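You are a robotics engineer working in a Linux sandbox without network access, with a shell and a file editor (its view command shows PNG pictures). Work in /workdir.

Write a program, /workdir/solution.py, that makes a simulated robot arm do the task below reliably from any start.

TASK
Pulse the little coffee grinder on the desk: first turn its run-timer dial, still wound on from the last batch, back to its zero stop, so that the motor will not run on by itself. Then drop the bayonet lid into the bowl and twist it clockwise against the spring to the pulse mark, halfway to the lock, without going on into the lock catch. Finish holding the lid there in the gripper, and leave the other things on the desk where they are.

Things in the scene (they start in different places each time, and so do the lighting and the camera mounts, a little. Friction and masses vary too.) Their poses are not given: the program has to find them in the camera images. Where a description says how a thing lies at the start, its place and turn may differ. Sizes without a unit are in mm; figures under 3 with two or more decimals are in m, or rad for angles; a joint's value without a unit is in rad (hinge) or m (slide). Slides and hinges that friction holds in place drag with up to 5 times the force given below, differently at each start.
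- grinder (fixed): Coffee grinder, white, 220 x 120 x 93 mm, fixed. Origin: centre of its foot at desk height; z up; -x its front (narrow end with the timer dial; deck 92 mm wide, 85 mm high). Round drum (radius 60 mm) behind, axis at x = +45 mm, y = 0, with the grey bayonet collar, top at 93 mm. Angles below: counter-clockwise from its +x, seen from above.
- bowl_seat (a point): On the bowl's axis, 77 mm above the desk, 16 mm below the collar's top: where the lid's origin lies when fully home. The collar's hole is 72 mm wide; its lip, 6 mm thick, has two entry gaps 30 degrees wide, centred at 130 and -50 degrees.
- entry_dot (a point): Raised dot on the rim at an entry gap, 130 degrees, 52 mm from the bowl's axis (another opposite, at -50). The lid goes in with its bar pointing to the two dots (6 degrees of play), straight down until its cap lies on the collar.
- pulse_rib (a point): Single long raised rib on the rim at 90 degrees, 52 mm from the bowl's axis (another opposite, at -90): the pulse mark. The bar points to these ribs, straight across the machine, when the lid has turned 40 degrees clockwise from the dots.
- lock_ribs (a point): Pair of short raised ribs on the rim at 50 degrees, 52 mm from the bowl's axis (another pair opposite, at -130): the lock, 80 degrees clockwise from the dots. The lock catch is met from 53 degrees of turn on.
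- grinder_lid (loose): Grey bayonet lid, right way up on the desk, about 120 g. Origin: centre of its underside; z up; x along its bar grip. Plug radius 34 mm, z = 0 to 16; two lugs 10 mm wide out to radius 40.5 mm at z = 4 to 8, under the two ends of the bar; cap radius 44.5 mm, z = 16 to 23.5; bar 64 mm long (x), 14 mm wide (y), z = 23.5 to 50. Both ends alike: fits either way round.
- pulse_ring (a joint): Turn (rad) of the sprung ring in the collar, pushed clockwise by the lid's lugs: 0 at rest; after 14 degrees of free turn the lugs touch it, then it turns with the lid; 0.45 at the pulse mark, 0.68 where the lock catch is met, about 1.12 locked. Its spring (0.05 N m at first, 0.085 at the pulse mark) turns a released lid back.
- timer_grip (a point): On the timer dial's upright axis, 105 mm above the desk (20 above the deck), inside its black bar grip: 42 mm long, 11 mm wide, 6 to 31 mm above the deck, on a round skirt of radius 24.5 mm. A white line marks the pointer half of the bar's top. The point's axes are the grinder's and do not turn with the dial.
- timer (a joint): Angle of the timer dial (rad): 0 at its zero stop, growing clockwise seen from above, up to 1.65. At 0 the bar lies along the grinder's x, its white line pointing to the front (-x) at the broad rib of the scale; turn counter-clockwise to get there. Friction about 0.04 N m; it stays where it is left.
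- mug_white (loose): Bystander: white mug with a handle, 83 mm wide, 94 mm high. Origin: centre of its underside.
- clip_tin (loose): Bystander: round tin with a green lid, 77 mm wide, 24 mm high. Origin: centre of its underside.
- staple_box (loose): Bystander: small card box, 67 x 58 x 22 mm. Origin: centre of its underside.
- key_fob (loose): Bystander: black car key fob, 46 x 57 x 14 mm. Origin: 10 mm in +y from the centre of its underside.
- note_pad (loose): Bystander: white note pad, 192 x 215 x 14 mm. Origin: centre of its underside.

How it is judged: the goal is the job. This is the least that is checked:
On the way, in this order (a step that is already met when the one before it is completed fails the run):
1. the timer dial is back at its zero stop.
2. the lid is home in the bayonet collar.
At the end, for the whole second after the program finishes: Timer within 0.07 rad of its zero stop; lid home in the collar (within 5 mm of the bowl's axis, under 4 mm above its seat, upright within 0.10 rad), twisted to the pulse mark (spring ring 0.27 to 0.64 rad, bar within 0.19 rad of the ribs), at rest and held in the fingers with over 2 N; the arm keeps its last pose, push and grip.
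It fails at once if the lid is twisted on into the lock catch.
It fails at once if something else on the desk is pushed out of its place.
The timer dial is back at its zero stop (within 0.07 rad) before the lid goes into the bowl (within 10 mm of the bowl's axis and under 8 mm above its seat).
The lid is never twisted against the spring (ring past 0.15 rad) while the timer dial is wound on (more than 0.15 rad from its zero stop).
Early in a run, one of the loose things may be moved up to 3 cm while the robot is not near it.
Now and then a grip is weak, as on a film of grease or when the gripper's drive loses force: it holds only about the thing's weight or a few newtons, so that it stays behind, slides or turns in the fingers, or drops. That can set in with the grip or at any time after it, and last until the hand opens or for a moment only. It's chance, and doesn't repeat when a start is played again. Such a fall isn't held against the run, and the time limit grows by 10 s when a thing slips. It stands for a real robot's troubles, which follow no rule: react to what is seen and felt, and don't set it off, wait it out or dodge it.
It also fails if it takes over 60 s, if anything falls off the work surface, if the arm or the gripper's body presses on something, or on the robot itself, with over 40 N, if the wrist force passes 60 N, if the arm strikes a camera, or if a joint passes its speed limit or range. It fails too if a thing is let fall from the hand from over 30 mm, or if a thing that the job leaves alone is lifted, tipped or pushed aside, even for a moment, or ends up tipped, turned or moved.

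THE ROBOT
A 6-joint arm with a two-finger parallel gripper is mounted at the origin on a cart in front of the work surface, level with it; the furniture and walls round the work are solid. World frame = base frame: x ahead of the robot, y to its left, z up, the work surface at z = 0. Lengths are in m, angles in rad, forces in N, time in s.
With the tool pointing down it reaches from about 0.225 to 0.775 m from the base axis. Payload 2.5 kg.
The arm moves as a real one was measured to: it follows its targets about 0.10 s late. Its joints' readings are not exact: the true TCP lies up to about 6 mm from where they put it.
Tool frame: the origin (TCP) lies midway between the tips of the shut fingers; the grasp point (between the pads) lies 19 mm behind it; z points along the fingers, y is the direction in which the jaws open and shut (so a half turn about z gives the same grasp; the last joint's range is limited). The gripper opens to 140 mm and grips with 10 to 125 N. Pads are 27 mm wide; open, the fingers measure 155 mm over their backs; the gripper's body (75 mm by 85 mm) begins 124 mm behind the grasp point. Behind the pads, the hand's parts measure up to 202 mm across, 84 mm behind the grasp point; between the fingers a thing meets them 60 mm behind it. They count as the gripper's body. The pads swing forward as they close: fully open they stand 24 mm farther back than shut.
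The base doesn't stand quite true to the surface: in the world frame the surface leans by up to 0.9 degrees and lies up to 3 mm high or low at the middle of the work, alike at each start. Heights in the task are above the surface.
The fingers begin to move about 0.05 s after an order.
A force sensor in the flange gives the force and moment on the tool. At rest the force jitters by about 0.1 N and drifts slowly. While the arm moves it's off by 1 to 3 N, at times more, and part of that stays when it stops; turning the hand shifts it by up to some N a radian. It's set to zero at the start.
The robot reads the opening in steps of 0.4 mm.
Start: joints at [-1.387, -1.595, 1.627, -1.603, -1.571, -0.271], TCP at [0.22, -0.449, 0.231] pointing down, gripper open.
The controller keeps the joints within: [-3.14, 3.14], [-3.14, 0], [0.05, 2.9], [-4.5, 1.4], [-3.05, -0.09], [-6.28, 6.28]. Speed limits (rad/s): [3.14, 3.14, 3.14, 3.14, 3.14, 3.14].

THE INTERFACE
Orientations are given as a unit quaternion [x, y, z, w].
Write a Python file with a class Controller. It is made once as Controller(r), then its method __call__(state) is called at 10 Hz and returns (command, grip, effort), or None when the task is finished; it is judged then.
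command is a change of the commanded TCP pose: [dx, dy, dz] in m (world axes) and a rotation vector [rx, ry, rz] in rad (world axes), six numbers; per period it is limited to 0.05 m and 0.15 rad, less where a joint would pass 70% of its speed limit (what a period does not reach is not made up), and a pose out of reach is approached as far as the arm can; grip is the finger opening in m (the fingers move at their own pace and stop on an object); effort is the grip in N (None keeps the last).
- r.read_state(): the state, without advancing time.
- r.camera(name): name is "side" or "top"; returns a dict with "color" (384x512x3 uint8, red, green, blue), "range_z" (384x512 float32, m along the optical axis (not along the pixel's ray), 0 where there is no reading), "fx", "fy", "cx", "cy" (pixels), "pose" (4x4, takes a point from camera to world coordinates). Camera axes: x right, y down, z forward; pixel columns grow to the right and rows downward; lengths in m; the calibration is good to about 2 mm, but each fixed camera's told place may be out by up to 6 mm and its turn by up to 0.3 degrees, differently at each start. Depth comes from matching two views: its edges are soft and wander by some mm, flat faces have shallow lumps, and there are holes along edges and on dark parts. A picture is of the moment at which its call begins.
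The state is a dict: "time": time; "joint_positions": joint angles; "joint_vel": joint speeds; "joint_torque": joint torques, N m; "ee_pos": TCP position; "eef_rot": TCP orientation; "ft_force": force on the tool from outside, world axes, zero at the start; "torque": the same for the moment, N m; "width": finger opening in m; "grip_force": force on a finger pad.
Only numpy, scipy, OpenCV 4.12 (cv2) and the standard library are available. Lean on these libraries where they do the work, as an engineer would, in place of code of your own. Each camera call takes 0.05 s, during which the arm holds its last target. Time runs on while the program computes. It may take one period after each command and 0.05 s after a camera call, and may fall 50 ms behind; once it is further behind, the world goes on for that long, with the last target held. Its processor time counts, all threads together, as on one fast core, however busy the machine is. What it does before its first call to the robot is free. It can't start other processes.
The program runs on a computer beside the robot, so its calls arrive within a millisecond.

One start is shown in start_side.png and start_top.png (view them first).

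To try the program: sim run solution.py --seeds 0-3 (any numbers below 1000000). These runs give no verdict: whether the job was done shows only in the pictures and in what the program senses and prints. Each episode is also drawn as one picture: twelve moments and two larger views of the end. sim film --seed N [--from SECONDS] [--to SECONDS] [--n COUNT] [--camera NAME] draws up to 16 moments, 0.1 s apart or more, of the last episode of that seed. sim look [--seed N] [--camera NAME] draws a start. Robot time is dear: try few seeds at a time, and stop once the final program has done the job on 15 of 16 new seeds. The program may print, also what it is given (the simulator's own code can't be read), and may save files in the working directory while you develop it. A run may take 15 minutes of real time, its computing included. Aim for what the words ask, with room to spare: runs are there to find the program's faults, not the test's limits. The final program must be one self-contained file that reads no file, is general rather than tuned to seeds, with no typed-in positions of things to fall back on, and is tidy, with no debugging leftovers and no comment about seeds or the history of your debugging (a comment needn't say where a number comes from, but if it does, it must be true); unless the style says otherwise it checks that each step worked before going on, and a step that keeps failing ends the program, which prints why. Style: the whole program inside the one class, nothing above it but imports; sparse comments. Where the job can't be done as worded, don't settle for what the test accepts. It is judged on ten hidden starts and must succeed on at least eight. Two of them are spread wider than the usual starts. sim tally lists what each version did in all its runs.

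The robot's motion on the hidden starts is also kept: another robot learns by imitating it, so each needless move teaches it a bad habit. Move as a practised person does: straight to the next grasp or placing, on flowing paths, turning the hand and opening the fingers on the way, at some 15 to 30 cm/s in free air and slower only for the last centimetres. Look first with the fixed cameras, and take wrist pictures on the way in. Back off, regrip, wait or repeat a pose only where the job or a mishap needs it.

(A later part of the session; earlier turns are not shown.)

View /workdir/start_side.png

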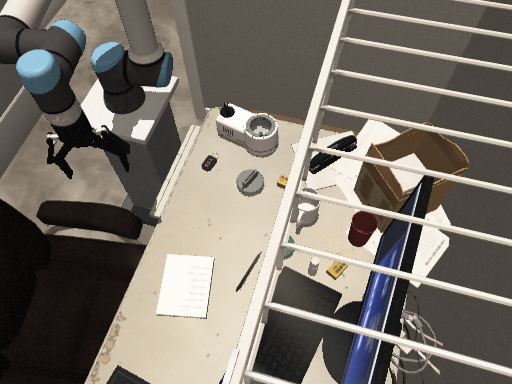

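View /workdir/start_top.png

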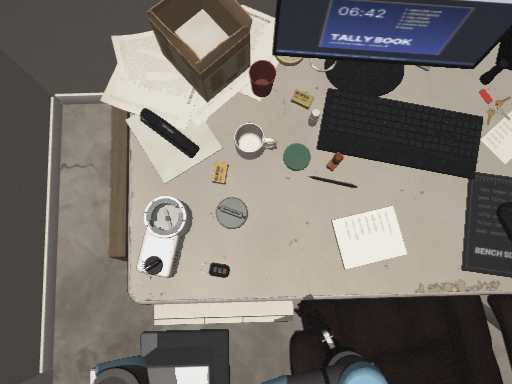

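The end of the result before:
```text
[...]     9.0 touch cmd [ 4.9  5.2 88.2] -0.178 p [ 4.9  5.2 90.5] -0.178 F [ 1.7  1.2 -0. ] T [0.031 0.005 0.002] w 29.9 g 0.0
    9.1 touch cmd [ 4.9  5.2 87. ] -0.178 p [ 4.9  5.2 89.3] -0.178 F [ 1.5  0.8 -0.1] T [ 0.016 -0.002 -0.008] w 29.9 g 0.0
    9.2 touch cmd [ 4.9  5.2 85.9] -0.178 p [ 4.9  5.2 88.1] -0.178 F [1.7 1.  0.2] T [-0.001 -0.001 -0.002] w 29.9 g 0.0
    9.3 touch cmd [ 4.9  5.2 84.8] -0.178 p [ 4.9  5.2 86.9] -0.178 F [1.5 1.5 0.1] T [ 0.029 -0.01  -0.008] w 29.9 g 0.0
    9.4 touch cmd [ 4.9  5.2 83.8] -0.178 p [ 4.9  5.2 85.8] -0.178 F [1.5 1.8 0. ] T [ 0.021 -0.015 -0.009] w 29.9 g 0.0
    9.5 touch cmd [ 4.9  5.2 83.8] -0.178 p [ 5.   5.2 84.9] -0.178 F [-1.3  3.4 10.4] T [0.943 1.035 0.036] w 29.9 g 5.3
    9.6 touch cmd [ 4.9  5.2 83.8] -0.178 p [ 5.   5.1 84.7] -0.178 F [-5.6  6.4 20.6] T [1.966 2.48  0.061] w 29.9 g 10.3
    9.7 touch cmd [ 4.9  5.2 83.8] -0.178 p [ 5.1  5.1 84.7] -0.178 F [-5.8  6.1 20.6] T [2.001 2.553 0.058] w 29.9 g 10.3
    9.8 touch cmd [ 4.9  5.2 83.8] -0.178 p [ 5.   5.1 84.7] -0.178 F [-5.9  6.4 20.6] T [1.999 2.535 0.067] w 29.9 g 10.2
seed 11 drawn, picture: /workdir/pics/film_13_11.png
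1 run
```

```bash
cd /workdir; cat > solution.py <<'E'
import cv2
import numpy as np
from scipy import fft
from scipy.spatial.transform import Rotation


class Controller:
    """Zeroes the grinder's timer, then seats the lid and holds it at the pulse mark.

    Poses are [x, y, z, yaw] with the tool square to the desk and its x along the bar it grips.
    Turning the dial also reveals its axis, which ties both cameras to the arm.
    """

    DT = 0.1
    SPEED, TURN_RATE, CREEP = 0.2, 0.9, 0.013
    OPENING, LIGHT_GRIP, FIRM_GRIP = 0.05, 10.0, 30.0
    SENSOR_TO_TCP = 0.342
    FINGER_GIVE = 4e-5  # m/N, the part of the hand's give that the joints don't show
    TRIES = 4

    COLLAR_TOP, SEAT, DIAL_TOP, DIAL_TO_BOWL = 0.093, 0.077, 0.116, 0.129
    DIAL_BAR, LID_BAR = 0.011, 0.014
    DIAL_HOLD, LID_HOLD = 0.100, 0.033  # fingertip heights over the desk and the lid's underside
    ENTRY, PULSE_TURN = np.radians(130), np.radians(40)

    CELL, CORNER, SHAPE = 0.004, np.array([0.2, -0.72]), (160, 270)

    def __init__(self, r):
        cv2.setNumThreads(1)
        self.r = r
        self.grinder_templates = self.templates(self.grinder_shape, range(-180, 180, 10))
        self.lid_templates = self.templates(self.lid_shape, range(0, 180, 15))
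        self.desks, self.shifts = {}, {}
        self.strokes = []
        self.pose = None
        self.tare = np.zeros(6)
        self.grip, self.effort = self.OPENING, self.LIGHT_GRIP
        self.job = self.run()

    def __call__(self, state):
        self.state = state
        if self.pose is None:
            self.pose = self.measured()
            self.sent = self.pose[:3].copy(), Rotation.from_quat(state["eef_rot"])
            self.first_turn = self.sent[1]
        try:
            next(self.job)
        except StopIteration:
            return None
        except RuntimeError as why:
            print("Stopped:", why)
            return None
        for stroke in self.strokes:
            done = self.progress(stroke)
            stroke["time"] += self.DT
            self.pose = self.pose + stroke["delta"] * (self.progress(stroke) - done)
        self.strokes = [s for s in self.strokes if self.progress(s) < 1]
        turn = self.lean * Rotation.from_euler("xz", [np.pi, self.pose[3]])
        command = np.r_[self.pose[:3] - self.sent[0], (turn * self.sent[1].inv()).as_rotvec()]
        self.sent = self.pose[:3].copy(), turn
        return command, self.grip, self.effort

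    # The job

    def run(self):
        self.survey()
        yield from self.zero_timer()
        for _ in range(self.TRIES):
            if (yield from self.pick_lid()) and (yield from self.seat_lid()) and (yield from self.twist_lid()):
                print("The timer is at zero and the lid is held at the pulse mark.")
                return
            raise RuntimeError("lid")
        raise RuntimeError("the lid could not be brought to the pulse mark")

    def zero_timer(self):
        self.travel(self.at(self.dial, self.DIAL_HOLD, self.heading - self.timer), 0.0)
        yield from self.settle(1)
        stop = self.pose[3] + self.timer
        self.zero_force()
        yield from self.close(self.LIGHT_GRIP)
        normal, moment = 1e-3 * np.eye(2), 1e-3 * self.dial
        for _ in range(3):
            self.pose[:2] = self.slack_point()
            yield
        self.effort = self.FIRM_GRIP
        self.stroke([0, 0, 0, self.timer + 0.03], max(self.timer / 0.8, 0.9))
        rest = 3
        while rest:
            rest -= not self.strokes
            here, yaw = self.slack_point(), self.measured()[3]
            across = self.unit(yaw + np.pi / 2)
            normal, moment = normal + np.outer(across, across), moment + across * (across @ here)
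            axis = np.linalg.solve(normal, moment)
            self.pose[:2] = axis + self.rotated(here - axis, self.pose[3] - yaw)
            yield
        self.recentre(axis - self.dial)
        self.grip = self.OPENING
        self.update_lid()
        yield

    def pick_lid(self):
        lid = self.lid
        self.travel(self.at(lid[:2], lid[2] + self.LID_HOLD, lid[3]), self.DIAL_TOP + 0.02)
        yield from self.settle(1)
        yield from self.close(self.FIRM_GRIP)
        return True

    def seat_lid(self):
        near_dial = self.gap(self.dial, self.pose[:2], self.bowl) < 0.085
        clear = (self.DIAL_TOP if near_dial else self.COLLAR_TOP) + 0.02
        self.travel(self.at(self.bowl, self.COLLAR_TOP + self.LID_HOLD + 0.003, self.heading + self.ENTRY),
                    clear + self.LID_HOLD)
        yield from self.settle(0)
        yield
        self.zero_force()
        home = self.at(self.bowl, self.SEAT + self.LID_HOLD, 0)[2]
        while self.wrench()[2] < 3 and self.pose[2] > home - 0.008:
            self.pose[2] -= self.CREEP * self.DT
            self.comply()
            yield
        self.pose[2] = self.measured()[2]
        yield
        return self.pose[2] < home + 0.005

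    def twist_lid(self):
        self.stroke([0, 0, 0, -self.PULSE_TURN], 1.1)
        while self.strokes:
            self.comply()
            yield
        yield from self.settle(3)
        return True

    # Motion

    @staticmethod
    def progress(stroke):
        s = np.clip(stroke["time"] / stroke["span"] + 1e-9, 0, 1)
        return s * s * (3 - 2 * s)

    def stroke(self, delta, span, delay=0.0):
        """Queues a smooth move; moves that overlap in time add up to one flowing path."""
        self.strokes.append({"delta": np.array(delta, float), "span": span, "time": -delay})

    def travel(self, goal, clearance):
        delta = goal - self.pose
        delta[3] = self.half_turns_off(delta[3])
        rise = max(self.at(self.pose[:2], clearance, 0)[2] - self.pose[2], 0)
        drop = rise - delta[2]
        last = min(drop, 0.02)
        rising = 0.4 + 3.5 * rise if rise else 0.0
        across = max(np.hypot(*delta[:2]) / self.SPEED, abs(delta[3]) / self.TURN_RATE, 0.8)
        falling = 0.4 + 4 * (drop - last)
        arrival = 0.45 * rising + across
        if rise:
            self.stroke([0, 0, rise, 0], rising)
        self.stroke(delta * [1, 1, 0, 1], across, arrival - across)
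        if drop > last:
            self.stroke([0, 0, last - drop, 0], falling, max(arrival + 0.15 - falling, arrival - 0.55))
        self.stroke([0, 0, -last, 0], 0.6, arrival - 0.15)

    def settle(self, periods):
        while self.strokes:
            yield
        for _ in range(periods):
            yield

    def close(self, effort):
        self.grip, self.effort = 0.0, effort
        for _ in range(3):
            yield

    # Feel

    def measured(self):
        x = Rotation.from_quat(self.state["eef_rot"]).apply([1, 0, 0])
        yaw = np.arctan2(x[1], x[0])
        if self.pose is not None:
            yaw = self.pose[3] + self.half_turns_off(yaw - self.pose[3])
        return np.r_[self.state["ee_pos"], yaw]

    def wrench(self):
        return np.r_[self.state["ft_force"], self.state["torque"]] - self.tare

    def zero_force(self):
        self.tare = self.tare + self.wrench()

    def side_force(self):
        """Taken from the moments, which drift far less than the forces."""
        w = self.wrench()
        return np.array([-w[4], w[3]]) / self.SENSOR_TO_TCP

    def slack_point(self):
        """Where the TCP would have to be for the gripped dial not to push it sideways."""
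        here, force = self.measured(), self.side_force()
        across = self.unit(here[3] + np.pi / 2)
        spare = max(self.state["width"] - self.DIAL_BAR, 0) / 2
        return here[:2] + self.FINGER_GIVE * force + across * spare * np.clip(force @ across / 5, -1, 1)

    def comply(self):
        force = self.side_force()
        size = np.linalg.norm(force)
        if size > 1:
            self.pose[:2] += force / size * min(6e-5 * (size - 1), 0.001)

    # Geometry

    @staticmethod
    def unit(angle):
        return np.stack([np.cos(angle), np.sin(angle)], -1)

    def rotated(self, v, angle):
        return v[0] * self.unit(angle) + v[1] * self.unit(angle + np.pi / 2)

    @staticmethod
    def half_turns_off(angle):
        return (angle + np.pi / 2) % np.pi - np.pi / 2

    @staticmethod
    def gap(point, a, b):
        along = np.clip((point - a) @ (b - a) / max((b - a) @ (b - a), 1e-9), 0, 1)
        return np.linalg.norm(a + along * (b - a) - point)

    def at(self, xy, height, yaw):
        """The pose at a height over the point xy of the leaning desk."""
        return np.r_[xy, self.desk @ np.r_[xy, 1] + height, yaw]

    def recentre(self, shift):
        self.dial, self.bowl = self.dial + shift, self.bowl + shift
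        self.lid[:2] += shift
        self.shifts = {name: old + shift for name, old in self.shifts.items()}

    # Vision

    def survey(self):
        top, side = self.look("top"), self.look("side")
        misfit, bowl, heading = self.match(top, self.grinder_templates)
        dial = bowl - self.DIAL_TO_BOWL * self.unit(heading)
        bowl, _ = self.circle(top, bowl, self.COLLAR_TOP, [(0.0515, 0.0475), (0.0525, 0.0565)], 0.014)
        dial, _ = self.circle(top, dial, 0.09, [(0.026, 0.0225)], 0.024)
        if misfit > 0.02 or abs(np.linalg.norm(bowl - dial) - self.DIAL_TO_BOWL) > 0.004:
            raise RuntimeError("the grinder was not found")
        self.heading = np.arctan2(*(bowl - dial)[::-1])
        self.timer = self.read_timer(top, dial)

        self.shifts["top"] = np.zeros(2)
        dial_side, score = self.circle(side, dial, 0.09, [(0.026, 0.0225)], 0.024)
        self.shifts["side"] = dial - dial_side if score > 0.7 else np.zeros(2)
        self.desk = (self.desks["top"] + self.desks["side"]) / 2
        self.lean = Rotation.from_rotvec([self.desk[1], -self.desk[0], 0])
        self.dial, self.bowl, self.lid = dial, bowl, self.find_lid(top)
        if self.lid is None:
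            raise RuntimeError("the lid was not found")
        self.recentre(-self.shifts["side"] / 2)

    def read_timer(self, view, dial):
        angles = np.arange(-0.2, 1.9, 0.02)
        rows = self.strips(view, dial, self.DIAL_TOP, self.heading + np.pi - angles,
                           np.linspace(0.006, 0.018, 9), np.array([0, -0.0035, 0.0035]))
        return angles[np.argmax(rows[:, 0] - rows[:, 1:].max(1))]

    def update_lid(self):
        for name in ("top", "side"):
            lid = self.find_lid(self.look(name))
            if lid is not None:
                self.lid = lid
                return True
        return False

    def find_lid(self, view):
        """[x, y, height of the underside, yaw], or None."""
        misfit, centre, yaw = self.match(view, self.lid_templates)
        centre, score = self.circle(view, centre, 0.023, [(0.0465, 0.043), (0.039, 0.0425)], 0.014)
        if misfit > 0.008 or score < 0.3:
            return None
        angles = yaw + np.radians(np.arange(-30, 31))
        rows = self.strips(view, centre, 0.05, angles, np.linspace(-0.024, 0.024, 17), np.linspace(-0.012, 0.012, 25))
        yaw = angles[np.argmax((np.diff(rows) ** 2).sum(1))]
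        return np.r_[centre + self.shifts[view["name"]], 0.0, yaw]

    def look(self, name):
        """A picture, with its log brightness and a map of heights over the desk added."""
        view = dict(self.r.camera(name), name=name)
        v, u = np.nonzero(view["range_z"] > 0)
        z = view["range_z"][v, u]
        rays = np.c_[(u - view["cx"]) / view["fx"] * z, (v - view["cy"]) / view["fy"] * z, z]
        points = cv2.transform(rays[None], view["pose"][:3])[0]
        if name not in self.desks:
            self.desks[name] = self.fit_desk(points[::5])
        a, b, c = self.desks[name]
        height = points[:, 2] - a * points[:, 0] - b * points[:, 1] - c
        cell = np.rint((points[:, :2] - self.CORNER) / self.CELL).astype(int)
        keep = (cell >= 0).all(1) & (cell < self.SHAPE).all(1) & (height > -0.02) & (height < 0.17)
        index, size = np.ravel_multi_index(cell[keep].T, self.SHAPE), np.prod(self.SHAPE)
        count = np.bincount(index, minlength=size).reshape(self.SHAPE)
        view["height"] = np.bincount(index, height[keep], size).reshape(self.SHAPE) / np.maximum(count, 1)
        view["seen"] = count > 0
        view["grey"] = np.log(cv2.cvtColor(view["color"], cv2.COLOR_RGB2GRAY).astype(np.float32) + 20)
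        return view

    @staticmethod
    def fit_desk(points):
        points = points[(abs(points[:, 2]) < 0.03) & (points[:, 0] > 0.2) & (np.hypot(*points[:, :2].T) < 0.85)]
        basis, z = np.c_[points[:, :2], np.ones(len(points))], points[:, 2]
        plane = np.array([0, 0, np.percentile(z, 35)])
        for band in (0.012, 0.009, 0.007, 0.006, 0.006, 0.006):
            near = abs(basis @ plane - z) < band
            plane = np.linalg.lstsq(basis[near], z[near], rcond=None)[0]
        return plane

    @staticmethod
    def grinder_shape(x, y):
        """Heights and their weights about the bowl's axis."""
        r = np.hypot(x, y)
        deck = (x > -0.15) & (x < 0) & (abs(y) < 0.042) & (r > 0.055)
        collar, bowl = (r > 0.04) & (r < 0.055), r < 0.028
        behind = (r > 0.072) & (r < 0.08) & (x > 0)
        beside = (abs(y) > 0.06) & (abs(y) < 0.068) & (x > -0.15) & (x < -0.05)
        return 0.085 * deck + 0.09 * collar + 0.05 * bowl, 1.0 * (deck | collar | bowl | behind | beside)

    @staticmethod
    def lid_shape(x, y):
        r = np.hypot(x, y)
        bar, cap = (abs(x) < 0.03) & (abs(y) < 0.006), (r < 0.04) & (abs(y) > 0.012)
        return 0.043 * bar + 0.0235 * cap, 3.0 * bar + cap + 0.5 * ((r > 0.052) & (r < 0.058))

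    def templates(self, shape, degrees):
        x, y = np.meshgrid(*[fft.fftfreq(n, 1 / n) * self.CELL for n in self.SHAPE], indexing="ij")
        spectra = []
        for yaw in np.radians(degrees):
            c, s = self.unit(yaw)
            height, weight = shape(c * x + s * y, c * y - s * x)
            terms = np.array([np.ones_like(height), -2 * height, height ** 2]) * weight / weight.sum()
            spectra.append((yaw, fft.rfft2(terms.astype(np.float32)).conj()))
        return spectra

    def match(self, view, templates):
        """RMS misfit, place and yaw of the best fit to the seen part of the height map."""
        maps = fft.rfft2(np.array([view["height"] ** 2, view["height"], view["seen"]], np.float32))
        fits = []
        for yaw, terms in templates:
            share = fft.irfft2(maps[2] * terms[0], self.SHAPE)
            error = np.where(share > 0.6, fft.irfft2((maps * terms).sum(0), self.SHAPE) / np.maximum(share, 0.6), 1)
            cell = np.unravel_index(error.argmin(), self.SHAPE)
            fits.append((np.sqrt(abs(error[cell])), self.CORNER + self.CELL * np.array(cell), yaw))
        return min(fits, key=lambda fit: fit[0])

    def sample(self, view, xy, height):
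        """Log brightness at a 2-D array of places, all at one height over the desk."""
        plane = self.desks[view["name"]]
        points = np.dstack([xy, xy @ plane[:2] + plane[2] + height])
        x, y, z = cv2.split(cv2.transform(points, np.linalg.inv(view["pose"])[:3]))
        u, v = x / z * view["fx"] + view["cx"], y / z * view["fy"] + view["cy"]
        return cv2.remap(view["grey"], u.astype(np.float32), v.astype(np.float32), cv2.INTER_CUBIC)

    def circle(self, view, centre, height, edges, reach):
        """The centre that best shows the edges, each a (bright radius, dark radius), and its score."""
        spokes = self.unit(np.radians(np.arange(0, 360, 5)))
        for step, n in ((0.002, round(reach / 0.002)), (0.0004, 4)):
            centres = centre + step * np.mgrid[-n:n + 1, -n:n + 1].reshape(2, -1).T
            rings = [[self.sample(view, centres[:, None] + r * spokes, height) for r in edge] for edge in edges]
            scores = np.mean([np.tanh(4 * (bright - dark)) for bright, dark in rings], axis=(0, 2))
            centre = centres[scores.argmax()]
        return centre, scores.max()

    def strips(self, view, centre, height, angles, along, across):
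        """Mean log brightness of parallel lines, by angle and by offset across."""
        u, v = self.unit(angles)[:, None, None], self.unit(angles + np.pi / 2)[:, None, None]
        xy = centre + u * along[:, None] + v * across[:, None, None]
        return self.sample(view, xy.reshape(-1, len(along), 2), height).mean(1).reshape(len(angles), -1)
E
cat > wrap.txt <<'E'

import pickle, os, inspect
Base = Controller
class Controller(Base):
    PROBE = False
    def __init__(s, r):
        Base.__init__(s, r); s.log=[]; s.views=[]; np.set_printoptions(suppress=True, linewidth=200); s.id=os.getpid(); print('LOG', s.id)
    def where(s):
        g=s.job; n=[]
        while g is not None and inspect.isgenerator(g):
            n.append(g.gi_code.co_name); g=g.gi_yieldfrom
        return '/'.join(n[1:])
    def __call__(s, st):
        out=Base.__call__(s, st)
        m=s.measured(); w=s.wrench()
        s.log.append('%5.2f %-28s cmd %s %.3f p %s %.3f F %s T %s w %.1f g %.1f'%(st['time'],s.where(),(s.pose[:3]*1e3).round(1),s.pose[3],(m[:3]*1e3).round(1),m[3],w[:3].round(1),w[3:].round(3),st['width']*1e3,st['grip_force']))
        if out is None or len(s.log)%50==0:
            open('/workdir/logs/%d.txt'%s.id,'w').write('\n'.join(s.log)+'\n')
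        if out is None: pickle.dump((s.views,s.desks,s.shifts),open('/workdir/logs/%d.pkl'%s.id,'wb'))
        return out
    def look(s, n):
        v=Base.look(s, n); s.views.append(dict(v,t=s.state['time'])); return v
    def find_lid(s, v, *a, **k):
        l=Base.find_lid(s, v, *a, **k); print('t %.1f lid'%s.state['time'],v['name'],None if l is None else (l*[1e3,1e3,1e3,57.3]).round(1)); return l
    def recentre(s, d):
        Base.recentre(s, d); print('shift',(d*1e3).round(1),'dial',(s.dial*1e3).round(1),'bowl',(s.bowl*1e3).round(1),'heading %.3f timer %.2f'%(s.heading,s.timer),'home z %.1f'%(1e3*s.at(s.bowl,s.SEAT+s.LID_HOLD,0)[2]))
    def twist_lid(s):
        print('t %.1f seated at'%s.state['time'],((s.measured()-s.at(s.bowl,s.SEAT+s.LID_HOLD,0))[:3]*1e3).round(1))
        if s.PROBE:
            p0=s.pose.copy(); s.pose[2]+=.001; res=[]
            for k in range(4):
                u=s.unit(p0[3]+k*np.pi/2)
                while s.side_force()@u>-2.5 and np.linalg.norm(s.pose[:2]-p0[:2])<.008:
                    s.pose[:2]+=u*.0005; yield
                res.append((s.measured()[:2]+s.side_force()*4e-5-s.bowl)@u*1e3); s.pose[:2]=p0[:2]
                for _ in range(3): yield
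            print('PROBE',np.round(res,1),'hole off along %.1f across %.1f'%((res[0]-res[2])/2,(res[1]-res[3])/2)); s.pose=p0; yield
        return (yield from Base.twist_lid(s))
E
mkdir -p logs; cat > go.sh <<'E'
#!/bin/bash
# go.sh seeds [extra python]
cat solution.py wrap.txt > dev.py; echo -e "$2" >> dev.py
sim run dev.py --seeds $1 > o.txt; grep -v -e 'LOG' -e 'printed:' -e 'drawn' o.txt | sed 's/(forces smoothed.*limit)//'
awk '/^seed [0-9]+:/{s=$2;sub(":","",s)} /LOG/{print "mv logs/"$2".txt logs/s"s".txt; mv logs/"$2".pkl logs/s"s".pkl"}' o.txt | sh
E
chmod +x go.sh; ./go.sh 11 "Controller.PROBE=True"; cat logs/s11.txt; ls pics
```

```text
seed 11: ran (17.17 s, 0.33 s of it while the program computed)
  peaks : {'wrist_N': 19.12, 'joint_speed': 0.58}
    t 0.0 lid top [524.4 -69.2   0.   86. ]
    shift [ 5.  -1.4] dial [ 382.8 -255.4] bowl [ 509.8 -282.2] heading -0.208 timer 0.70 home z 112.9
    shift [1.6 5.6] dial [ 384.3 -249.8] bowl [ 511.4 -276.6] heading -0.208 timer 0.70 home z 113.0
    t 4.1 lid top [522.6 -39.8   0.   87. ]
    t 10.8 seated at [ 0.3 -0.3 -0.3]
    PROBE [3.3 1.5 1.1 2. ] hole off along 1.1 across -0.2
    The timer is at zero and the lid is held at the pulse mark.
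1 run
 0.00 zero_timer/settle            cmd [ 222.6 -445.8  231.2] -1.112 p [ 219.7 -449.2  231.2] -1.116 F [0. 0. 0.] T [ 0.006 -0.011 -0.01 ] w 139.9 g 0.0
 0.53 zero_timer/settle            cmd [ 230.6 -436.2  231.2] -1.102 p [ 220.4 -448.2  231.2] -1.115 F [-0.2 -0.4 -0.3] T [-0.026  0.03  -0.004] w 130.0 g 0.0
 0.62 zero_timer/settle            cmd [ 242.8 -421.7  231.2] -1.087 p [ 224.2 -443.8  231.1] -1.110 F [-0.4 -0.9 -0.5] T [-0.146  0.09   0.01 ] w 105.1 g 0.0
 0.72 zero_timer/settle            cmd [ 258.2 -403.4  231.2] -1.067 p [ 232.6 -433.9  231.1] -1.100 F [-1.2 -1.8 -0.3] T [-0.112  0.065 -0.005] w 80.1 g 0.0
 0.82 zero_timer/settle            cmd [ 275.9 -382.4  231.2] -1.044 p [ 245.1 -419.2  231.1] -1.084 F [ 0.3 -2.1 -0.3] T [-0.092  0.046 -0.026] w 55.2 g 0.0
 0.93 zero_timer/settle            cmd [ 294.8 -359.9  231.2] -1.020 p [ 260.7 -400.8  231.2] -1.064 F [ 0.2 -1.4  0.2] T [-0.081  0.028 -0.008] w 49.9 g 0.0
 1.02 zero_timer/settle            cmd [ 314.1 -337.   231.2] -0.996 p [ 278.5 -379.9  231.2] -1.042 F [-0.2 -1.   0.2] T [-0.045  0.032 -0.001] w 49.9 g 0.0
 1.12 zero_timer/settle            cmd [ 332.7 -314.9  228.2] -0.972 p [ 297.3 -357.5  231.2] -1.017 F [-0.8 -0.2 -1.4] T [-0.026  0.019 -0.001] w 49.9 g 0.0
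 1.23 zero_timer/settle            cmd [ 349.7 -294.7  217.8] -0.950 p [ 316.4 -335.   230.5] -0.993 F [-0.3 -0.2  0.1] T [-0.011  0.01  -0.011] w 49.9 g 0.0
 1.32 zero_timer/settle            cmd [ 364.1 -277.5  202.1] -0.932 p [ 334.7 -313.4  226.1] -0.970 F [-0.2 -1.1  0.5] T [ 0.002 -0.006 -0.006] w 49.9 g 0.0
 1.43 zero_timer/settle            cmd [ 375.  -264.6  183.5] -0.918 p [ 351.3 -293.7  215.3] -0.948 F [ 0.4 -1.7  0.2] T [ 0.014 -0.021 -0.005] w 49.9 g 0.0
 1.52 zero_timer/settle            cmd [ 381.5 -256.9  163. ] -0.910 p [ 365.1 -277.1  199.6] -0.931 F [1.  0.4 1. ] T [ 0.045 -0.04  -0.002] w 49.9 g 0.0
 1.62 zero_timer/settle            cmd [ 382.8 -255.4  141.7] -0.908 p [ 375.3 -264.8  181. ] -0.917 F [ 0.7 -0.1  1. ] T [ 0.077 -0.042  0.009] w 49.9 g 0.0
 1.73 zero_timer/settle            cmd [ 382.8 -255.4  122.7] -0.908 p [ 381.  -257.9  160.5] -0.910 F [ 1.  -0.   0.8] T [ 0.076 -0.068 -0.002] w 49.9 g 0.0
 1.82 zero_timer/settle            cmd [ 382.8 -255.4  109.6] -0.908 p [ 382.6 -255.8  139.8] -0.908 F [ 0.1 -0.4  1. ] T [ 0.002 -0.01  -0.   ] w 49.9 g 0.0
 1.93 zero_timer/settle            cmd [ 382.8 -255.4  104.5] -0.908 p [ 382.7 -255.4  122. ] -0.908 F [ 0.6 -0.7 -0.7] T [-0.028  0.021 -0.001] w 49.9 g 0.0
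 2.02 zero_timer/settle            cmd [ 382.8 -255.4  102.6] -0.908 p [ 382.6 -255.2  110.1] -0.908 F [ 0.4 -0.3 -0.6] T [-0.018  0.023  0.   ] w 49.9 g 0.0
 2.12 zero_timer/settle            cmd [ 382.8 -255.4  102.5] -0.908 p [ 382.6 -255.2  104.7] -0.908 F [ 0.6 -0.1  0.4] T [-0.031  0.012  0.014] w 49.9 g 0.0
 2.23 zero_timer/settle            cmd [ 382.8 -255.4  102.5] -0.908 p [ 382.7 -255.3  102.8] -0.908 F [ 0.6 -0.4  0.3] T [-0.015  0.009  0.002] w 49.9 g 0.0
 2.33 zero_timer/close             cmd [ 382.8 -255.4  102.5] -0.908 p [ 382.7 -255.4  102.5] -0.908 F [0. 0. 0.] T [0. 0. 0.] w 49.9 g 0.0
 2.42 zero_timer/close             cmd [ 382.8 -255.4  102.5] -0.908 p [ 382.7 -255.4  102.5] -0.908 F [-0.2  0.3  0.1] T [-0.012 -0.006  0.006] w 40.1 g 0.0
 2.52 zero_timer/close             cmd [ 382.8 -255.4  102.5] -0.908 p [ 383.3 -255.   102.6] -0.908 F [15.1 14.6  7.3] T [ 4.772 -5.188 -0.081] w 16.3 g 10.1
 2.62 zero_timer                   cmd [ 386.  -252.9  102.5] -0.908 p [ 384.7 -253.9  102.7] -0.907 F [14.9 11.1  1.4] T [ 3.823 -5.307 -0.1  ] w 12.9 g 9.7
 2.73 zero_timer                   cmd [ 386.1 -252.8  102.5] -0.908 p [ 385.5 -253.3  102.7] -0.907 F [14.7 11.1  1.4] T [ 3.836 -5.221 -0.091] w 10.6 g 9.7
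 2.83 zero_timer                   cmd [ 386.4 -252.6  102.5] -0.908 p [ 386.3 -252.7  102.7] -0.907 F [2.4 3.6 3.3] T [ 1.089 -0.844 -0.061] w 10.2 g 10.7
 2.92 zero_timer                   cmd [ 386.4 -252.6  102.5] -0.883 p [ 386.4 -252.6  102.7] -0.908 F [-0.1  2.3  4.2] T [ 0.679 -0.046 -0.034] w 10.2 g 10.8
 3.02 zero_timer                   cmd [ 386.4 -252.5  102.5] -0.816 p [ 386.5 -252.6  102.8] -0.901 F [-1.5  2.4  6.5] T [ 0.757  0.496 -0.06 ] w 8.7 g 36.1
 3.12 zero_timer                   cmd [ 386.6 -252.4  102.5] -0.719 p [ 386.6 -252.5  102.8] -0.868 F [-1.1  2.6  6.1] T [ 0.833  0.291 -0.049] w 8.7 g 36.1
 3.23 zero_timer                   cmd [ 386.9 -252.1  102.5] -0.603 p [ 386.7 -252.4  102.8] -0.799 F [-0.   2.7  5.6] T [ 0.992  0.008 -0.064] w 8.7 g 36.0
 3.33 zero_timer                   cmd [ 387.1 -251.8  102.5] -0.482 p [ 386.9 -252.2  102.8] -0.702 F [0.9 3.6 5.7] T [ 1.167 -0.08  -0.058] w 8.7 g 36.1
 3.42 zero_timer                   cmd [ 387.4 -251.5  102.5] -0.367 p [ 387.2 -251.9  102.8] -0.588 F [0.9 4.1 6.9] T [ 1.274 -0.024 -0.074] w 8.7 g 36.1
 3.52 zero_timer                   cmd [ 387.6 -251.1  102.5] -0.270 p [ 387.4 -251.6  102.8] -0.470 F [0.3 3.8 7.9] T [ 1.36   0.093 -0.062] w 8.7 g 36.1
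 3.62 zero_timer                   cmd [ 387.7 -250.8  102.5] -0.203 p [ 387.6 -251.2  102.8] -0.359 F [0.6 4.5 7.4] T [ 1.364  0.259 -0.055] w 8.7 g 36.2
 3.73 zero_timer                   cmd [ 387.8 -250.6  102.5] -0.178 p [ 387.7 -250.9  102.8] -0.268 F [-0.8  4.7  7.2] T [ 1.261  0.394 -0.058] w 8.7 g 36.2
 3.83 zero_timer                   cmd [ 387.8 -250.5  102.5] -0.178 p [ 387.8 -250.7  102.8] -0.208 F [-0.1  3.2  6.3] T [ 1.035  0.48  -0.051] w 8.7 g 36.1
 3.92 zero_timer                   cmd [ 387.8 -250.5  102.5] -0.178 p [ 387.9 -250.6  102.8] -0.183 F [-0.8  3.   6.5] T [ 0.763  0.531 -0.231] w 8.7 g 36.1
 4.03 zero_timer                   cmd [ 387.8 -250.5  102.5] -0.178 p [ 387.9 -250.6  102.9] -0.179 F [-0.6  2.9  6.4] T [ 0.67   0.559 -0.338] w 8.7 g 36.2
 4.12 zero_timer                   cmd [ 387.8 -250.5  102.5] -0.178 p [ 387.9 -250.6  102.8] -0.178 F [-0.8  2.6  6.7] T [ 0.687  0.586 -0.364] w 8.7 g 36.2
 4.28 pick_lid/settle              cmd [ 387.8 -250.5  105.9] -0.178 p [ 387.8 -250.5  102.6] -0.178 F [ 1.1  1.  -0.4] T [ 0.002 -0.013  0.001] w 18.5 g 0.0
 4.38 pick_lid/settle              cmd [ 387.8 -250.5  114.2] -0.178 p [ 387.7 -250.4  103.3] -0.178 F [ 1.6  0.5 -0.7] T [0.011 0.007 0.007] w 43.5 g 0.0
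 4.47 pick_lid/settle              cmd [ 388.4 -249.5  124.3] -0.184 p [ 387.7 -250.3  107.5] -0.178 F [ 1.6  1.5 -1. ] T [-0.018  0.004 -0.002] w 49.9 g 0.0
 4.58 pick_lid/settle              cmd [ 391.7 -244.4  133.4] -0.220 p [ 387.9 -250.2  115.5] -0.180 F [ 1.   1.4 -1.7] T [-0.035  0.011 -0.   ] w 49.9 g 0.0
 4.67 pick_lid/settle              cmd [ 397.5 -235.4  138.3] -0.282 p [ 389.2 -248.4  125.1] -0.194 F [ 0.6  0.1 -1.2] T [-0.079  0.046  0.006] w 49.9 g 0.0
 4.78 pick_lid/settle              cmd [ 405.4 -223.   138.6] -0.366 p [ 392.8 -242.9  133.3] -0.232 F [ 0.2  1.1 -0.3] T [-0.064  0.035 -0.004] w 49.9 g 0.0
 4.88 pick_lid/settle              cmd [ 415.  -208.   138.6] -0.469 p [ 398.9 -233.7  137.7] -0.296 F [1.5 0.2 0. ] T [-0.06   0.054 -0.   ] w 49.9 g 0.0
 4.97 pick_lid/settle              cmd [ 425.9 -190.9  138.6] -0.587 p [ 406.8 -221.1  138.5] -0.382 F [ 0.7 -1.9  0. ] T [-0.074  0.022  0.008] w 49.9 g 0.0
 5.08 pick_lid/settle              cmd [ 437.8 -172.4  138.6] -0.714 p [ 416.5 -205.9  138.6] -0.485 F [-0.9 -0.8 -0.4] T [-0.045  0.016  0.004] w 49.9 g 0.0
 5.17 pick_lid/settle              cmd [ 450.2 -153.   138.6] -0.847 p [ 427.5 -188.8  138.6] -0.603 F [0.1 1.  0.3] T [-0.046  0.02  -0.011] w 49.9 g 0.0
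 5.28 pick_lid/settle              cmd [ 462.7 -133.3  138.6] -0.982 p [ 439.4 -170.3  138.6] -0.730 F [ 0.  -1.  -0.7] T [-0.017  0.008 -0.002] w 49.9 g 0.0
 5.38 pick_lid/settle              cmd [ 475.1 -114.1  138.6] -1.114 p [ 451.8 -151.   138.6] -0.862 F [-1.4  0.7 -0.2] T [-0.018  0.013  0.005] w 49.9 g 0.0
 5.47 pick_lid/settle              cmd [486.8 -95.8 138.6] -1.240 p [ 464.2 -131.5  138.6] -0.996 F [-0.6  0.1 -0.3] T [-0.009  0.003 -0.016] w 49.9 g 0.0
 5.58 pick_lid/settle              cmd [497.5 -79.  133.8] -1.354 p [ 476.4 -112.4  138.6] -1.127 F [-0.7 -0.5  0. ] T [-0.002 -0.009 -0.016] w 49.9 g 0.0
 5.67 pick_lid/settle              cmd [506.8 -64.5 122.5] -1.454 p [488.1 -94.4 137.5] -1.250 F [-1.3 -0.3 -1.4] T [ 0.006 -0.022 -0.008] w 49.9 g 0.0
 5.78 pick_lid/settle              cmd [514.2 -52.8 107.3] -1.534 p [498.6 -78.  131.7] -1.362 F [-2.  -0.6  0.4] T [ 0.026 -0.031  0.   ] w 49.9 g 0.0
 5.88 pick_lid/settle              cmd [519.5 -44.5  90.7] -1.591 p [507.6 -63.8 120.3] -1.459 F [-1.2  0.4  0.8] T [ 0.038 -0.024 -0.013] w 49.9 g 0.0
 5.97 pick_lid/settle              cmd [522.3 -40.3  73.7] -1.620 p [514.7 -52.6 105.3] -1.536 F [-1.8  0.8 -0.4] T [ 0.021 -0.038 -0.008] w 49.9 g 0.0
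 6.08 pick_lid/settle              cmd [522.6 -39.8  58.3] -1.623 p [519.6 -44.8  88.8] -1.588 F [-2.5  1.4  0.2] T [ 0.039 -0.047 -0.017] w 49.9 g 0.0
 6.17 pick_lid/settle              cmd [522.6 -39.8  48.3] -1.623 p [522.  -40.8  72.2] -1.615 F [-2.   1.4 -0.4] T [ 0.031 -0.036 -0.015] w 49.9 g 0.0
 6.28 pick_lid/settle              cmd [522.6 -39.8  43.4] -1.623 p [522.3 -39.9  57.8] -1.622 F [-1.8  0.6 -0.4] T [-0.01   0.006 -0.014] w 49.9 g 0.0
 6.38 pick_lid/settle              cmd [522.6 -39.8  39.8] -1.623 p [522.3 -39.8  48.4] -1.623 F [-2.6  0.6 -0.7] T [-0.031  0.001 -0.002] w 49.9 g 0.0
 6.47 pick_lid/settle              cmd [522.6 -39.8  38.6] -1.623 p [522.4 -39.8  43.2] -1.623 F [-2.4  1.2 -0.6] T [-0.028 -0.004 -0.009] w 49.9 g 0.0
 6.58 pick_lid/settle              cmd [522.6 -39.8  38.6] -1.623 p [522.5 -39.8  40. ] -1.623 F [-1.9  0.9 -0.3] T [-0.021  0.01  -0.019] w 49.9 g 0.0
 6.67 pick_lid/close               cmd [522.6 -39.8  38.6] -1.623 p [522.5 -39.8  38.7] -1.623 F [-2.   1.2 -0.3] T [-0.023  0.002 -0.018] w 49.9 g 0.0
 6.78 pick_lid/close               cmd [522.6 -39.8  38.6] -1.623 p [522.5 -39.8  38.6] -1.623 F [-2.1  1.3 -0.2] T [-0.029  0.008 -0.022] w 40.1 g 0.0
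 6.88 pick_lid/close               cmd [522.6 -39.8  38.6] -1.623 p [522.5 -39.8  38.5] -1.623 F [-2.   1.4  0.8] T [0.036 0.202 0.001] w 15.1 g 0.7
 6.97 seat_lid/settle              cmd [522.6 -39.8  43.5] -1.623 p [522.7 -39.9  38.8] -1.623 F [-1.3  1.3  1.9] T [-0.007 -0.048 -0.006] w 12.1 g 31.7
 7.08 seat_lid/settle              cmd [522.6 -39.8  56.4] -1.623 p [522.3 -39.8  39.7] -1.623 F [-1.9  1.4 -2.6] T [-0.016  0.022 -0.007] w 12.1 g 31.4
 7.17 seat_lid/settle              cmd [522.6 -39.8  74.7] -1.623 p [522.1 -39.7  45.8] -1.623 F [-2.8  0.9 -3.2] T [-0.02   0.027 -0.01 ] w 12.1 g 31.4
 7.28 seat_lid/settle              cmd [522.5 -40.7  95.5] -1.621 p [522.3 -39.7  58.9] -1.623 F [-1.7  1.5 -3.2] T [-0.007  0.015 -0.011] w 12.1 g 31.4
 7.38 seat_lid/settle              cmd [522.1 -49.2 116.4] -1.602 p [522.5 -40.1  77.1] -1.623 F [-1.8  1.4 -3.9] T [-0.003  0.015 -0.018] w 12.1 g 31.4
 7.47 seat_lid/settle              cmd [521.3 -65.4 134.4] -1.565 p [522.5 -42.7  97.6] -1.616 F [-2.3  2.  -3.1] T [ 0.138 -0.014 -0.018] w 12.1 g 31.4
 7.58 seat_lid/settle              cmd [520.3 -87.6 147.1] -1.514 p [522.2 -52.2 117.9] -1.593 F [-2.5  2.5 -2.4] T [ 0.144 -0.006 -0.006] w 12.1 g 31.4
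 7.67 seat_lid/settle              cmd [ 519.  -114.1  151.6] -1.453 p [521.6 -68.8 135. ] -1.555 F [-2.3  3.  -0.6] T [ 0.118 -0.015 -0.011] w 12.1 g 31.4
 7.78 seat_lid/settle              cmd [ 517.7 -143.1  151.6] -1.387 p [520.6 -91.2 146.4] -1.504 F [-1.2  0.9  0.2] T [ 0.092 -0.014  0.011] w 12.1 g 31.4
 7.88 seat_lid/settle              cmd [ 516.3 -173.   151.6] -1.318 p [ 519.3 -117.6  150.8] -1.444 F [-2.   0.7 -0.4] T [ 0.034 -0.009  0.003] w 12.1 g 31.4
 7.97 seat_lid/settle              cmd [ 514.9 -202.1  151.6] -1.251 p [ 517.8 -146.4  151.5] -1.378 F [-1.8  2.5 -0.4] T [ 0.006 -0.016 -0.003] w 12.1 g 31.4
 8.07 seat_lid/settle              cmd [ 513.6 -228.6  151.6] -1.191 p [ 516.4 -176.   151.5] -1.311 F [-2.   0.3 -2.4] T [-0.025 -0.005 -0.012] w 12.1 g 31.4
 8.18 seat_lid/settle              cmd [ 512.6 -250.8  151.6] -1.140 p [ 515.  -204.5  151.5] -1.246 F [ 0.2  0.2 -2.1] T [-0.054 -0.003  0.009] w 12.1 g 31.4
 8.28 seat_lid/settle              cmd [ 511.8 -267.1  151.6] -1.102 p [ 513.7 -230.3  151.4] -1.187 F [-0.2 -1.2 -1.6] T [-0.091  0.01  -0.001] w 12.1 g 31.4
 8.38 seat_lid/settle              cmd [ 511.4 -275.7  149.9] -1.083 p [ 512.6 -251.7  151.4] -1.139 F [-1.6 -0.7 -1.8] T [-0.134  0.002  0.   ] w 12.1 g 31.4
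 8.47 seat_lid/settle              cmd [ 511.4 -276.6  146.2] -1.081 p [ 511.8 -266.9  151. ] -1.104 F [-0.2 -0.  -2.2] T [-0.171  0.001 -0.008] w 12.1 g 31.4
 8.57 seat_lid/settle              cmd [ 511.4 -276.6  141.5] -1.081 p [ 511.4 -274.7  149. ] -1.087 F [-0.8 -0.5 -1.8] T [-0.182  0.011 -0.005] w 12.1 g 31.4
 8.68 seat_lid/settle              cmd [ 511.4 -276.6  136.8] -1.081 p [ 511.3 -276.4  145.3] -1.082 F [-0.7  0.4 -1.4] T [-0.045  0.004  0.003] w 12.1 g 31.4
 8.78 seat_lid/settle              cmd [ 511.4 -276.6  133.3] -1.081 p [ 511.3 -276.6  140.7] -1.081 F [-0.6  0.5 -1.3] T [-0.014 -0.004 -0.006] w 12.1 g 31.4
 8.88 seat_lid/settle              cmd [ 511.4 -276.6  132. ] -1.081 p [ 511.2 -276.6  136.4] -1.081 F [-0.2 -0.  -1.2] T [-0.007  0.002  0.01 ] w 12.1 g 31.4
 8.97 seat_lid                     cmd [ 511.4 -276.6  132. ] -1.081 p [ 511.2 -276.5  133.3] -1.081 F [-1.   0.3 -1.8] T [-0.013 -0.002  0.003] w 12.1 g 31.4
 9.07 seat_lid                     cmd [ 511.4 -276.6  130.7] -1.081 p [ 511.2 -276.5  132. ] -1.081 F [-0.  0.  0.] T [0. 0. 0.] w 12.1 g 31.4
 9.18 seat_lid                     cmd [ 511.4 -276.6  129.4] -1.081 p [ 511.3 -276.6  131.5] -1.081 F [-0.1  0.   0.8] T [-0.004  0.011 -0.001] w 12.1 g 31.4
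 9.28 seat_lid                     cmd [ 511.4 -276.6  128.1] -1.081 p [ 511.3 -276.6  130.4] -1.081 F [-0.   0.1  0.4] T [0.004 0.019 0.006] w 12.1 g 31.4
 9.38 seat_lid                     cmd [ 511.4 -276.6  126.8] -1.081 p [ 511.3 -276.6  129.1] -1.081 F [-0.1  0.6  0.2] T [-0.012 -0.003  0.011] w 12.1 g 31.4
 9.47 seat_lid                     cmd [ 511.4 -276.6  125.5] -1.081 p [ 511.3 -276.6  127.8] -1.081 F [-0.1  0.5 -0. ] T [-0.002  0.    -0.012] w 12.1 g 31.4
 9.57 seat_lid                     cmd [ 511.4 -276.6  124.2] -1.081 p [ 511.3 -276.6  126.5] -1.081 F [-0.1  0.2  0.1] T [-0.015 -0.009  0.006] w 12.1 g 31.4
 9.68 seat_lid                     cmd [ 511.4 -276.6  122.9] -1.081 p [ 511.3 -276.6  125.2] -1.081 F [0.3 0.6 0.4] T [-0.    -0.013 -0.001] w 12.1 g 31.4
 9.78 seat_lid                     cmd [ 511.4 -276.6  121.6] -1.081 p [ 511.3 -276.6  123.9] -1.081 F [-0.   0.7  0.5] T [-0.011 -0.002  0.005] w 12.1 g 31.4
 9.88 seat_lid                     cmd [ 511.4 -276.6  120.3] -1.081 p [ 511.3 -276.6  122.6] -1.081 F [-0.1  0.5  0.6] T [-0.019  0.008 -0.005] w 12.1 g 31.4
 9.97 seat_lid                     cmd [ 511.4 -276.6  119. ] -1.081 p [ 511.3 -276.6  121.3] -1.081 F [-0.3  0.3  0.4] T [-0.004  0.004 -0.004] w 12.1 g 31.4
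10.07 seat_lid                     cmd [ 511.4 -276.6  117.7] -1.081 p [ 511.3 -276.6  120. ] -1.081 F [-0.3  0.5  0.5] T [0.003 0.    0.003] w 12.1 g 31.4
10.18 seat_lid                     cmd [ 511.4 -276.6  116.4] -1.081 p [ 511.3 -276.6  118.7] -1.081 F [0.1 0.3 0.9] T [-0.009  0.001 -0.01 ] w 12.1 g 31.4
10.28 seat_lid                     cmd [ 511.4 -276.6  115.1] -1.081 p [ 511.3 -276.6  117.4] -1.081 F [0.5 0.1 0.6] T [-0.012  0.011 -0.001] w 12.1 g 31.4
10.38 seat_lid                     cmd [ 511.4 -276.6  113.8] -1.081 p [ 511.3 -276.6  116.1] -1.081 F [0.1 0.6 0.1] T [-0.016  0.001  0.001] w 12.1 g 31.4
10.47 seat_lid                     cmd [ 511.4 -276.6  112.5] -1.081 p [ 511.3 -276.6  114.8] -1.081 F [0.1 0.7 0.1] T [-0.005 -0.002 -0.001] w 12.1 g 31.4
10.57 seat_lid                     cmd [ 511.4 -276.6  111.2] -1.081 p [ 511.3 -276.6  113.5] -1.081 F [ 0.1  0.4 -0.1] T [-0.005 -0.007 -0.012] w 12.1 g 31.4
10.68 seat_lid                     cmd [ 511.4 -276.6  112.7] -1.081 p [ 511.4 -276.8  112.7] -1.081 F [-2.7  2.  13.9] T [0.743 0.943 0.032] w 12.1 g 32.6
10.78 twist_lid                    cmd [ 511.6 -277.1  113.7] -1.081 p [ 511.6 -276.9  112.7] -1.081 F [-1.4  0.5  9.9] T [0.344 0.485 0.016] w 12.1 g 32.3
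10.88 twist_lid                    cmd [ 511.8 -277.5  113.7] -1.081 p [ 511.5 -276.8  113.1] -1.081 F [0.4 0.5 1.3] T [ 0.129 -0.105 -0.013] w 12.1 g 31.5
10.97 twist_lid                    cmd [ 512.1 -278.   113.7] -1.081 p [ 511.5 -277.1  113.4] -1.081 F [0.2 0.1 0. ] T [ 0.002 -0.006  0.001] w 12.1 g 31.4
11.07 twist_lid                    cmd [ 512.3 -278.4  113.7] -1.081 p [ 511.8 -277.5  113.5] -1.081 F [0.2 0.1 0.2] T [ 0.007  0.004 -0.009] w 12.1 g 31.4
11.18 twist_lid                    cmd [ 512.5 -278.9  113.7] -1.081 p [ 512.  -277.9  113.5] -1.081 F [-0.1  0.5 -0.1] T [ 0.006  0.002 -0.003] w 12.1 g 31.4
11.28 twist_lid                    cmd [ 512.8 -279.3  113.7] -1.081 p [ 512.2 -278.4  113.5] -1.081 F [ 0.2  0.1 -0.1] T [-0.015 -0.009  0.003] w 12.1 g 31.4
11.38 twist_lid                    cmd [ 513.  -279.7  113.7] -1.081 p [ 512.5 -278.8  113.5] -1.081 F [0.2 0.5 0.2] T [0.01  0.001 0.003] w 12.1 g 31.4
11.47 twist_lid                    cmd [ 513.2 -280.2  113.7] -1.081 p [ 512.7 -279.3  113.5] -1.081 F [ 0.1  0.4 -0.1] T [0.003 0.008 0.02 ] w 12.1 g 31.4
11.57 twist_lid                    cmd [ 513.5 -280.6  113.7] -1.081 p [ 512.8 -279.6  113.5] -1.080 F [-1.2  1.9  0.2] T [0.579 0.512 0.019] w 12.1 g 31.4
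11.68 twist_lid                    cmd [ 511.4 -276.6  113.7] -1.081 p [ 512.9 -279.7  113.3] -1.080 F [-2.5  4.1  0.8] T [1.246 1.003 0.018] w 12.1 g 31.5
11.78 twist_lid                    cmd [ 511.4 -276.6  113.7] -1.081 p [ 512.6 -279.2  113.3] -1.081 F [ 0.8 -0.2  0.1] T [-0.143 -0.081  0.005] w 12.1 g 31.4
11.88 twist_lid                    cmd [ 511.4 -276.6  113.7] -1.081 p [ 511.6 -277.1  113.5] -1.080 F [ 0.   0.2 -0.1] T [ 0.063  0.04  -0.001] w 12.1 g 31.4
11.97 twist_lid                    cmd [ 511.8 -276.4  113.7] -1.081 p [ 511.3 -276.6  113.5] -1.080 F [ 0.2 -0.  -0. ] T [-0.001  0.01   0.013] w 12.1 g 31.4
12.07 twist_lid                    cmd [ 512.2 -276.2  113.7] -1.081 p [ 511.4 -276.5  113.5] -1.081 F [ 0.4  0.1 -0.1] T [-0.01   0.006  0.015] w 12.1 g 31.4
12.18 twist_lid                    cmd [ 512.7 -275.9  113.7] -1.081 p [ 511.8 -276.3  113.5] -1.081 F [ 0.   0.2 -0.1] T [-0.009  0.007 -0.004] w 12.1 g 31.4
12.28 twist_lid                    cmd [ 513.1 -275.7  113.7] -1.081 p [ 512.2 -276.1  113.5] -1.081 F [-0.1 -0.  -0.3] T [-0.006  0.013 -0.014] w 12.1 g 31.4
12.38 twist_lid                    cmd [ 513.6 -275.5  113.7] -1.081 p [ 512.6 -275.9  113.5] -1.081 F [-0.9 -0.8 -0.1] T [-0.314  0.402  0.015] w 12.1 g 31.4
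12.47 twist_lid                    cmd [ 511.4 -276.6  113.7] -1.081 p [ 512.8 -275.9  113.5] -1.081 F [-2.4 -1.7  0.4] T [-0.683  0.913  0.018] w 12.1 g 31.4
12.57 twist_lid                    cmd [ 511.4 -276.6  113.7] -1.081 p [ 512.6 -276.   113.5] -1.081 F [-0.  -0.9 -0.5] T [-0.351  0.146 -0.01 ] w 12.1 g 31.4
12.68 twist_lid                    cmd [ 511.4 -276.6  113.7] -1.081 p [ 511.5 -276.4  113.5] -1.081 F [-0.2  0.1 -0.6] T [-0.017  0.043  0.004] w 12.1 g 31.4
12.78 twist_lid                    cmd [ 511.1 -276.2  113.7] -1.081 p [ 511.3 -276.6  113.5] -1.081 F [ 0.   0.1 -0.6] T [-0.001  0.021 -0.002] w 12.1 g 31.4
12.88 twist_lid                    cmd [ 510.9 -275.8  113.7] -1.081 p [ 511.2 -276.4  113.5] -1.081 F [ 0.2  0.3 -0.5] T [-0.002 -0.005  0.006] w 12.1 g 31.4
12.97 twist_lid                    cmd [ 510.6 -275.3  113.7] -1.081 p [ 511.  -276.1  113.5] -1.081 F [ 0.3  0.4 -0.5] T [-0.002  0.012  0.004] w 12.1 g 31.4
13.07 twist_lid                    cmd [ 510.4 -274.9  113.7] -1.081 p [ 510.8 -275.8  113.6] -1.081 F [ 0.9 -1.2 -0.8] T [-0.606 -0.274 -0.023] w 12.1 g 31.4
13.18 twist_lid                    cmd [ 511.4 -276.6  113.7] -1.081 p [ 510.7 -275.6  113.7] -1.081 F [ 1.9 -2.8 -1. ] T [-1.242 -0.65  -0.029] w 12.1 g 31.3
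13.28 twist_lid                    cmd [ 511.4 -276.6  113.7] -1.081 p [ 510.7 -275.8  113.7] -1.081 F [ 0.6 -1.5 -0.7] T [-0.745 -0.22  -0.012] w 12.1 g 31.3
13.38 twist_lid                    cmd [ 511.4 -276.6  113.7] -1.081 p [ 511.1 -276.4  113.5] -1.081 F [ 0.2  0.2 -0.5] T [-0.016 -0.019  0.002] w 12.1 g 31.4
13.47 twist_lid                    cmd [ 510.9 -276.9  113.7] -1.081 p [ 511.2 -276.6  113.5] -1.081 F [ 0.   0.5 -0.5] T [-0.006 -0.009 -0.005] w 12.1 g 31.4
13.57 twist_lid                    cmd [ 510.5 -277.1  113.7] -1.081 p [ 511.2 -276.6  113.5] -1.081 F [ 0.1  0.4 -0.5] T [ 0.002 -0.003 -0.001] w 12.1 g 31.4
13.68 twist_lid                    cmd [ 510.  -277.4  113.7] -1.081 p [ 510.8 -276.8  113.5] -1.081 F [ 0.1  0.5 -0.6] T [-0.004  0.008  0.006] w 12.1 g 31.4
13.78 twist_lid                    cmd [ 509.6 -277.6  113.7] -1.081 p [ 510.3 -277.1  113.5] -1.081 F [ 0.1  0.5 -0.4] T [0.001 0.017 0.009] w 12.1 g 31.4
13.88 twist_lid                    cmd [ 509.1 -277.8  113.7] -1.081 p [ 509.9 -277.3  113.5] -1.081 F [ 0.2  0.6 -0.7] T [-0.003 -0.008 -0.011] w 12.1 g 31.4
13.97 twist_lid                    cmd [ 508.7 -278.1  113.7] -1.081 p [ 509.6 -277.5  113.6] -1.080 F [ 2.4  1.1 -0.4] T [ 0.228 -0.699 -0.009] w 12.1 g 31.4
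14.07 twist_lid                    cmd [ 511.4 -276.6  113.7] -1.081 p [ 509.4 -277.6  113.6] -1.080 F [ 4.   1.6 -0.3] T [ 0.447 -1.349 -0.04 ] w 12.1 g 31.4
14.18 twist_lid                    cmd [ 511.4 -276.6  113.7] -1.081 p [ 509.7 -277.4  113.6] -1.080 F [ 0.9  0.3 -0.5] T [-0.061 -0.34   0.004] w 12.1 g 31.4
14.28 twist_lid                    cmd [ 511.4 -276.6  113.7] -1.081 p [ 510.9 -276.7  113.5] -1.080 F [ 0.3  0.7 -0.1] T [ 0.019 -0.016  0.003] w 12.1 g 31.4
14.38 twist_lid                    cmd [ 511.4 -276.6  112.7] -1.081 p [ 511.2 -276.6  113.5] -1.080 F [-0.2  0.6 -0.1] T [-0.009 -0.003 -0.002] w 12.1 g 31.4
14.47 twist_lid/twist_lid          cmd [ 511.4 -276.6  112.7] -1.097 p [ 511.3 -276.6  113.3] -1.081 F [-0.1  0.6  0.1] T [-0.006  0.008  0.002] w 12.1 g 31.4
14.57 twist_lid/twist_lid          cmd [ 511.3 -276.6  112.7] -1.141 p [ 511.3 -276.7  112.8] -1.085 F [-1.3  0.1  4.6] T [0.219 0.385 0.042] w 12.1 g 31.8
14.68 twist_lid/twist_lid          cmd [ 511.3 -276.6  112.7] -1.208 p [ 511.3 -276.7  112.8] -1.107 F [-1.5  0.7  5. ] T [0.238 0.381 0.05 ] w 12.1 g 31.8
14.78 twist_lid/twist_lid          cmd [ 511.3 -276.6  112.7] -1.290 p [ 511.3 -276.7  112.8] -1.153 F [-1.2  0.7  4. ] T [0.23  0.352 0.052] w 12.1 g 31.8
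14.88 twist_lid/twist_lid          cmd [ 511.3 -276.6  112.7] -1.382 p [ 511.3 -276.7  112.8] -1.220 F [-1.7  1.4  4.1] T [0.211 0.338 0.05 ] w 12.1 g 31.7
14.97 twist_lid/twist_lid          cmd [ 511.2 -276.6  112.7] -1.477 p [ 511.3 -276.7  112.8] -1.303 F [-1.6  0.4  4.4] T [0.212 0.668 0.086] w 12.1 g 31.8
15.07 twist_lid/twist_lid          cmd [ 511.2 -276.6  112.7] -1.569 p [ 511.3 -276.7  112.8] -1.393 F [-1.8  0.5  4.1] T [0.128 0.302 0.099] w 12.1 g 31.7
15.18 twist_lid/twist_lid          cmd [ 511.2 -276.6  112.7] -1.651 p [ 511.3 -276.7  112.8] -1.487 F [-1.5  0.5  3.2] T [0.027 0.131 0.113] w 12.1 g 31.7
15.28 twist_lid/twist_lid          cmd [ 511.2 -276.6  112.7] -1.718 p [ 511.3 -276.7  112.8] -1.576 F [-1.6  0.2  3.3] T [-0.02   0.02   0.101] w 12.1 g 31.7
15.38 twist_lid/twist_lid          cmd [ 511.2 -276.6  112.7] -1.762 p [ 511.3 -276.7  112.8] -1.656 F [-1.1  0.9  2.6] T [-0.073 -0.089  0.096] w 12.1 g 31.7
15.47 twist_lid/twist_lid          cmd [ 511.2 -276.6  112.7] -1.779 p [ 511.4 -276.7  112.8] -1.718 F [-1.2  0.3  2.4] T [-0.115 -0.149  0.09 ] w 12.1 g 31.7
15.57 twist_lid/twist_lid/settle   cmd [ 511.2 -276.6  112.7] -1.779 p [ 511.4 -276.7  112.8] -1.759 F [-0.6  0.8  2.6] T [-0.148 -0.198  0.105] w 12.1 g 31.6
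15.68 twist_lid/twist_lid/settle   cmd [ 511.2 -276.6  112.7] -1.779 p [ 511.4 -276.7  112.8] -1.775 F [-0.4  0.6  2.7] T [-0.156 -0.203  0.104] w 12.1 g 31.6
15.78 twist_lid/twist_lid/settle   cmd [ 511.2 -276.6  112.7] -1.779 p [ 511.4 -276.7  112.8] -1.778 F [-0.5  0.2  2.5] T [-0.143 -0.23   0.095] w 12.1 g 31.6
15.88                              cmd [ 511.2 -276.6  112.7] -1.779 p [ 511.4 -276.7  112.8] -1.779 F [-0.4  0.2  2.7] T [-0.157 -0.212  0.102] w 12.1 g 31.6
all_side.png
all_top.png
film_13_11.png
film_14_11.png
h.png
z.png
```

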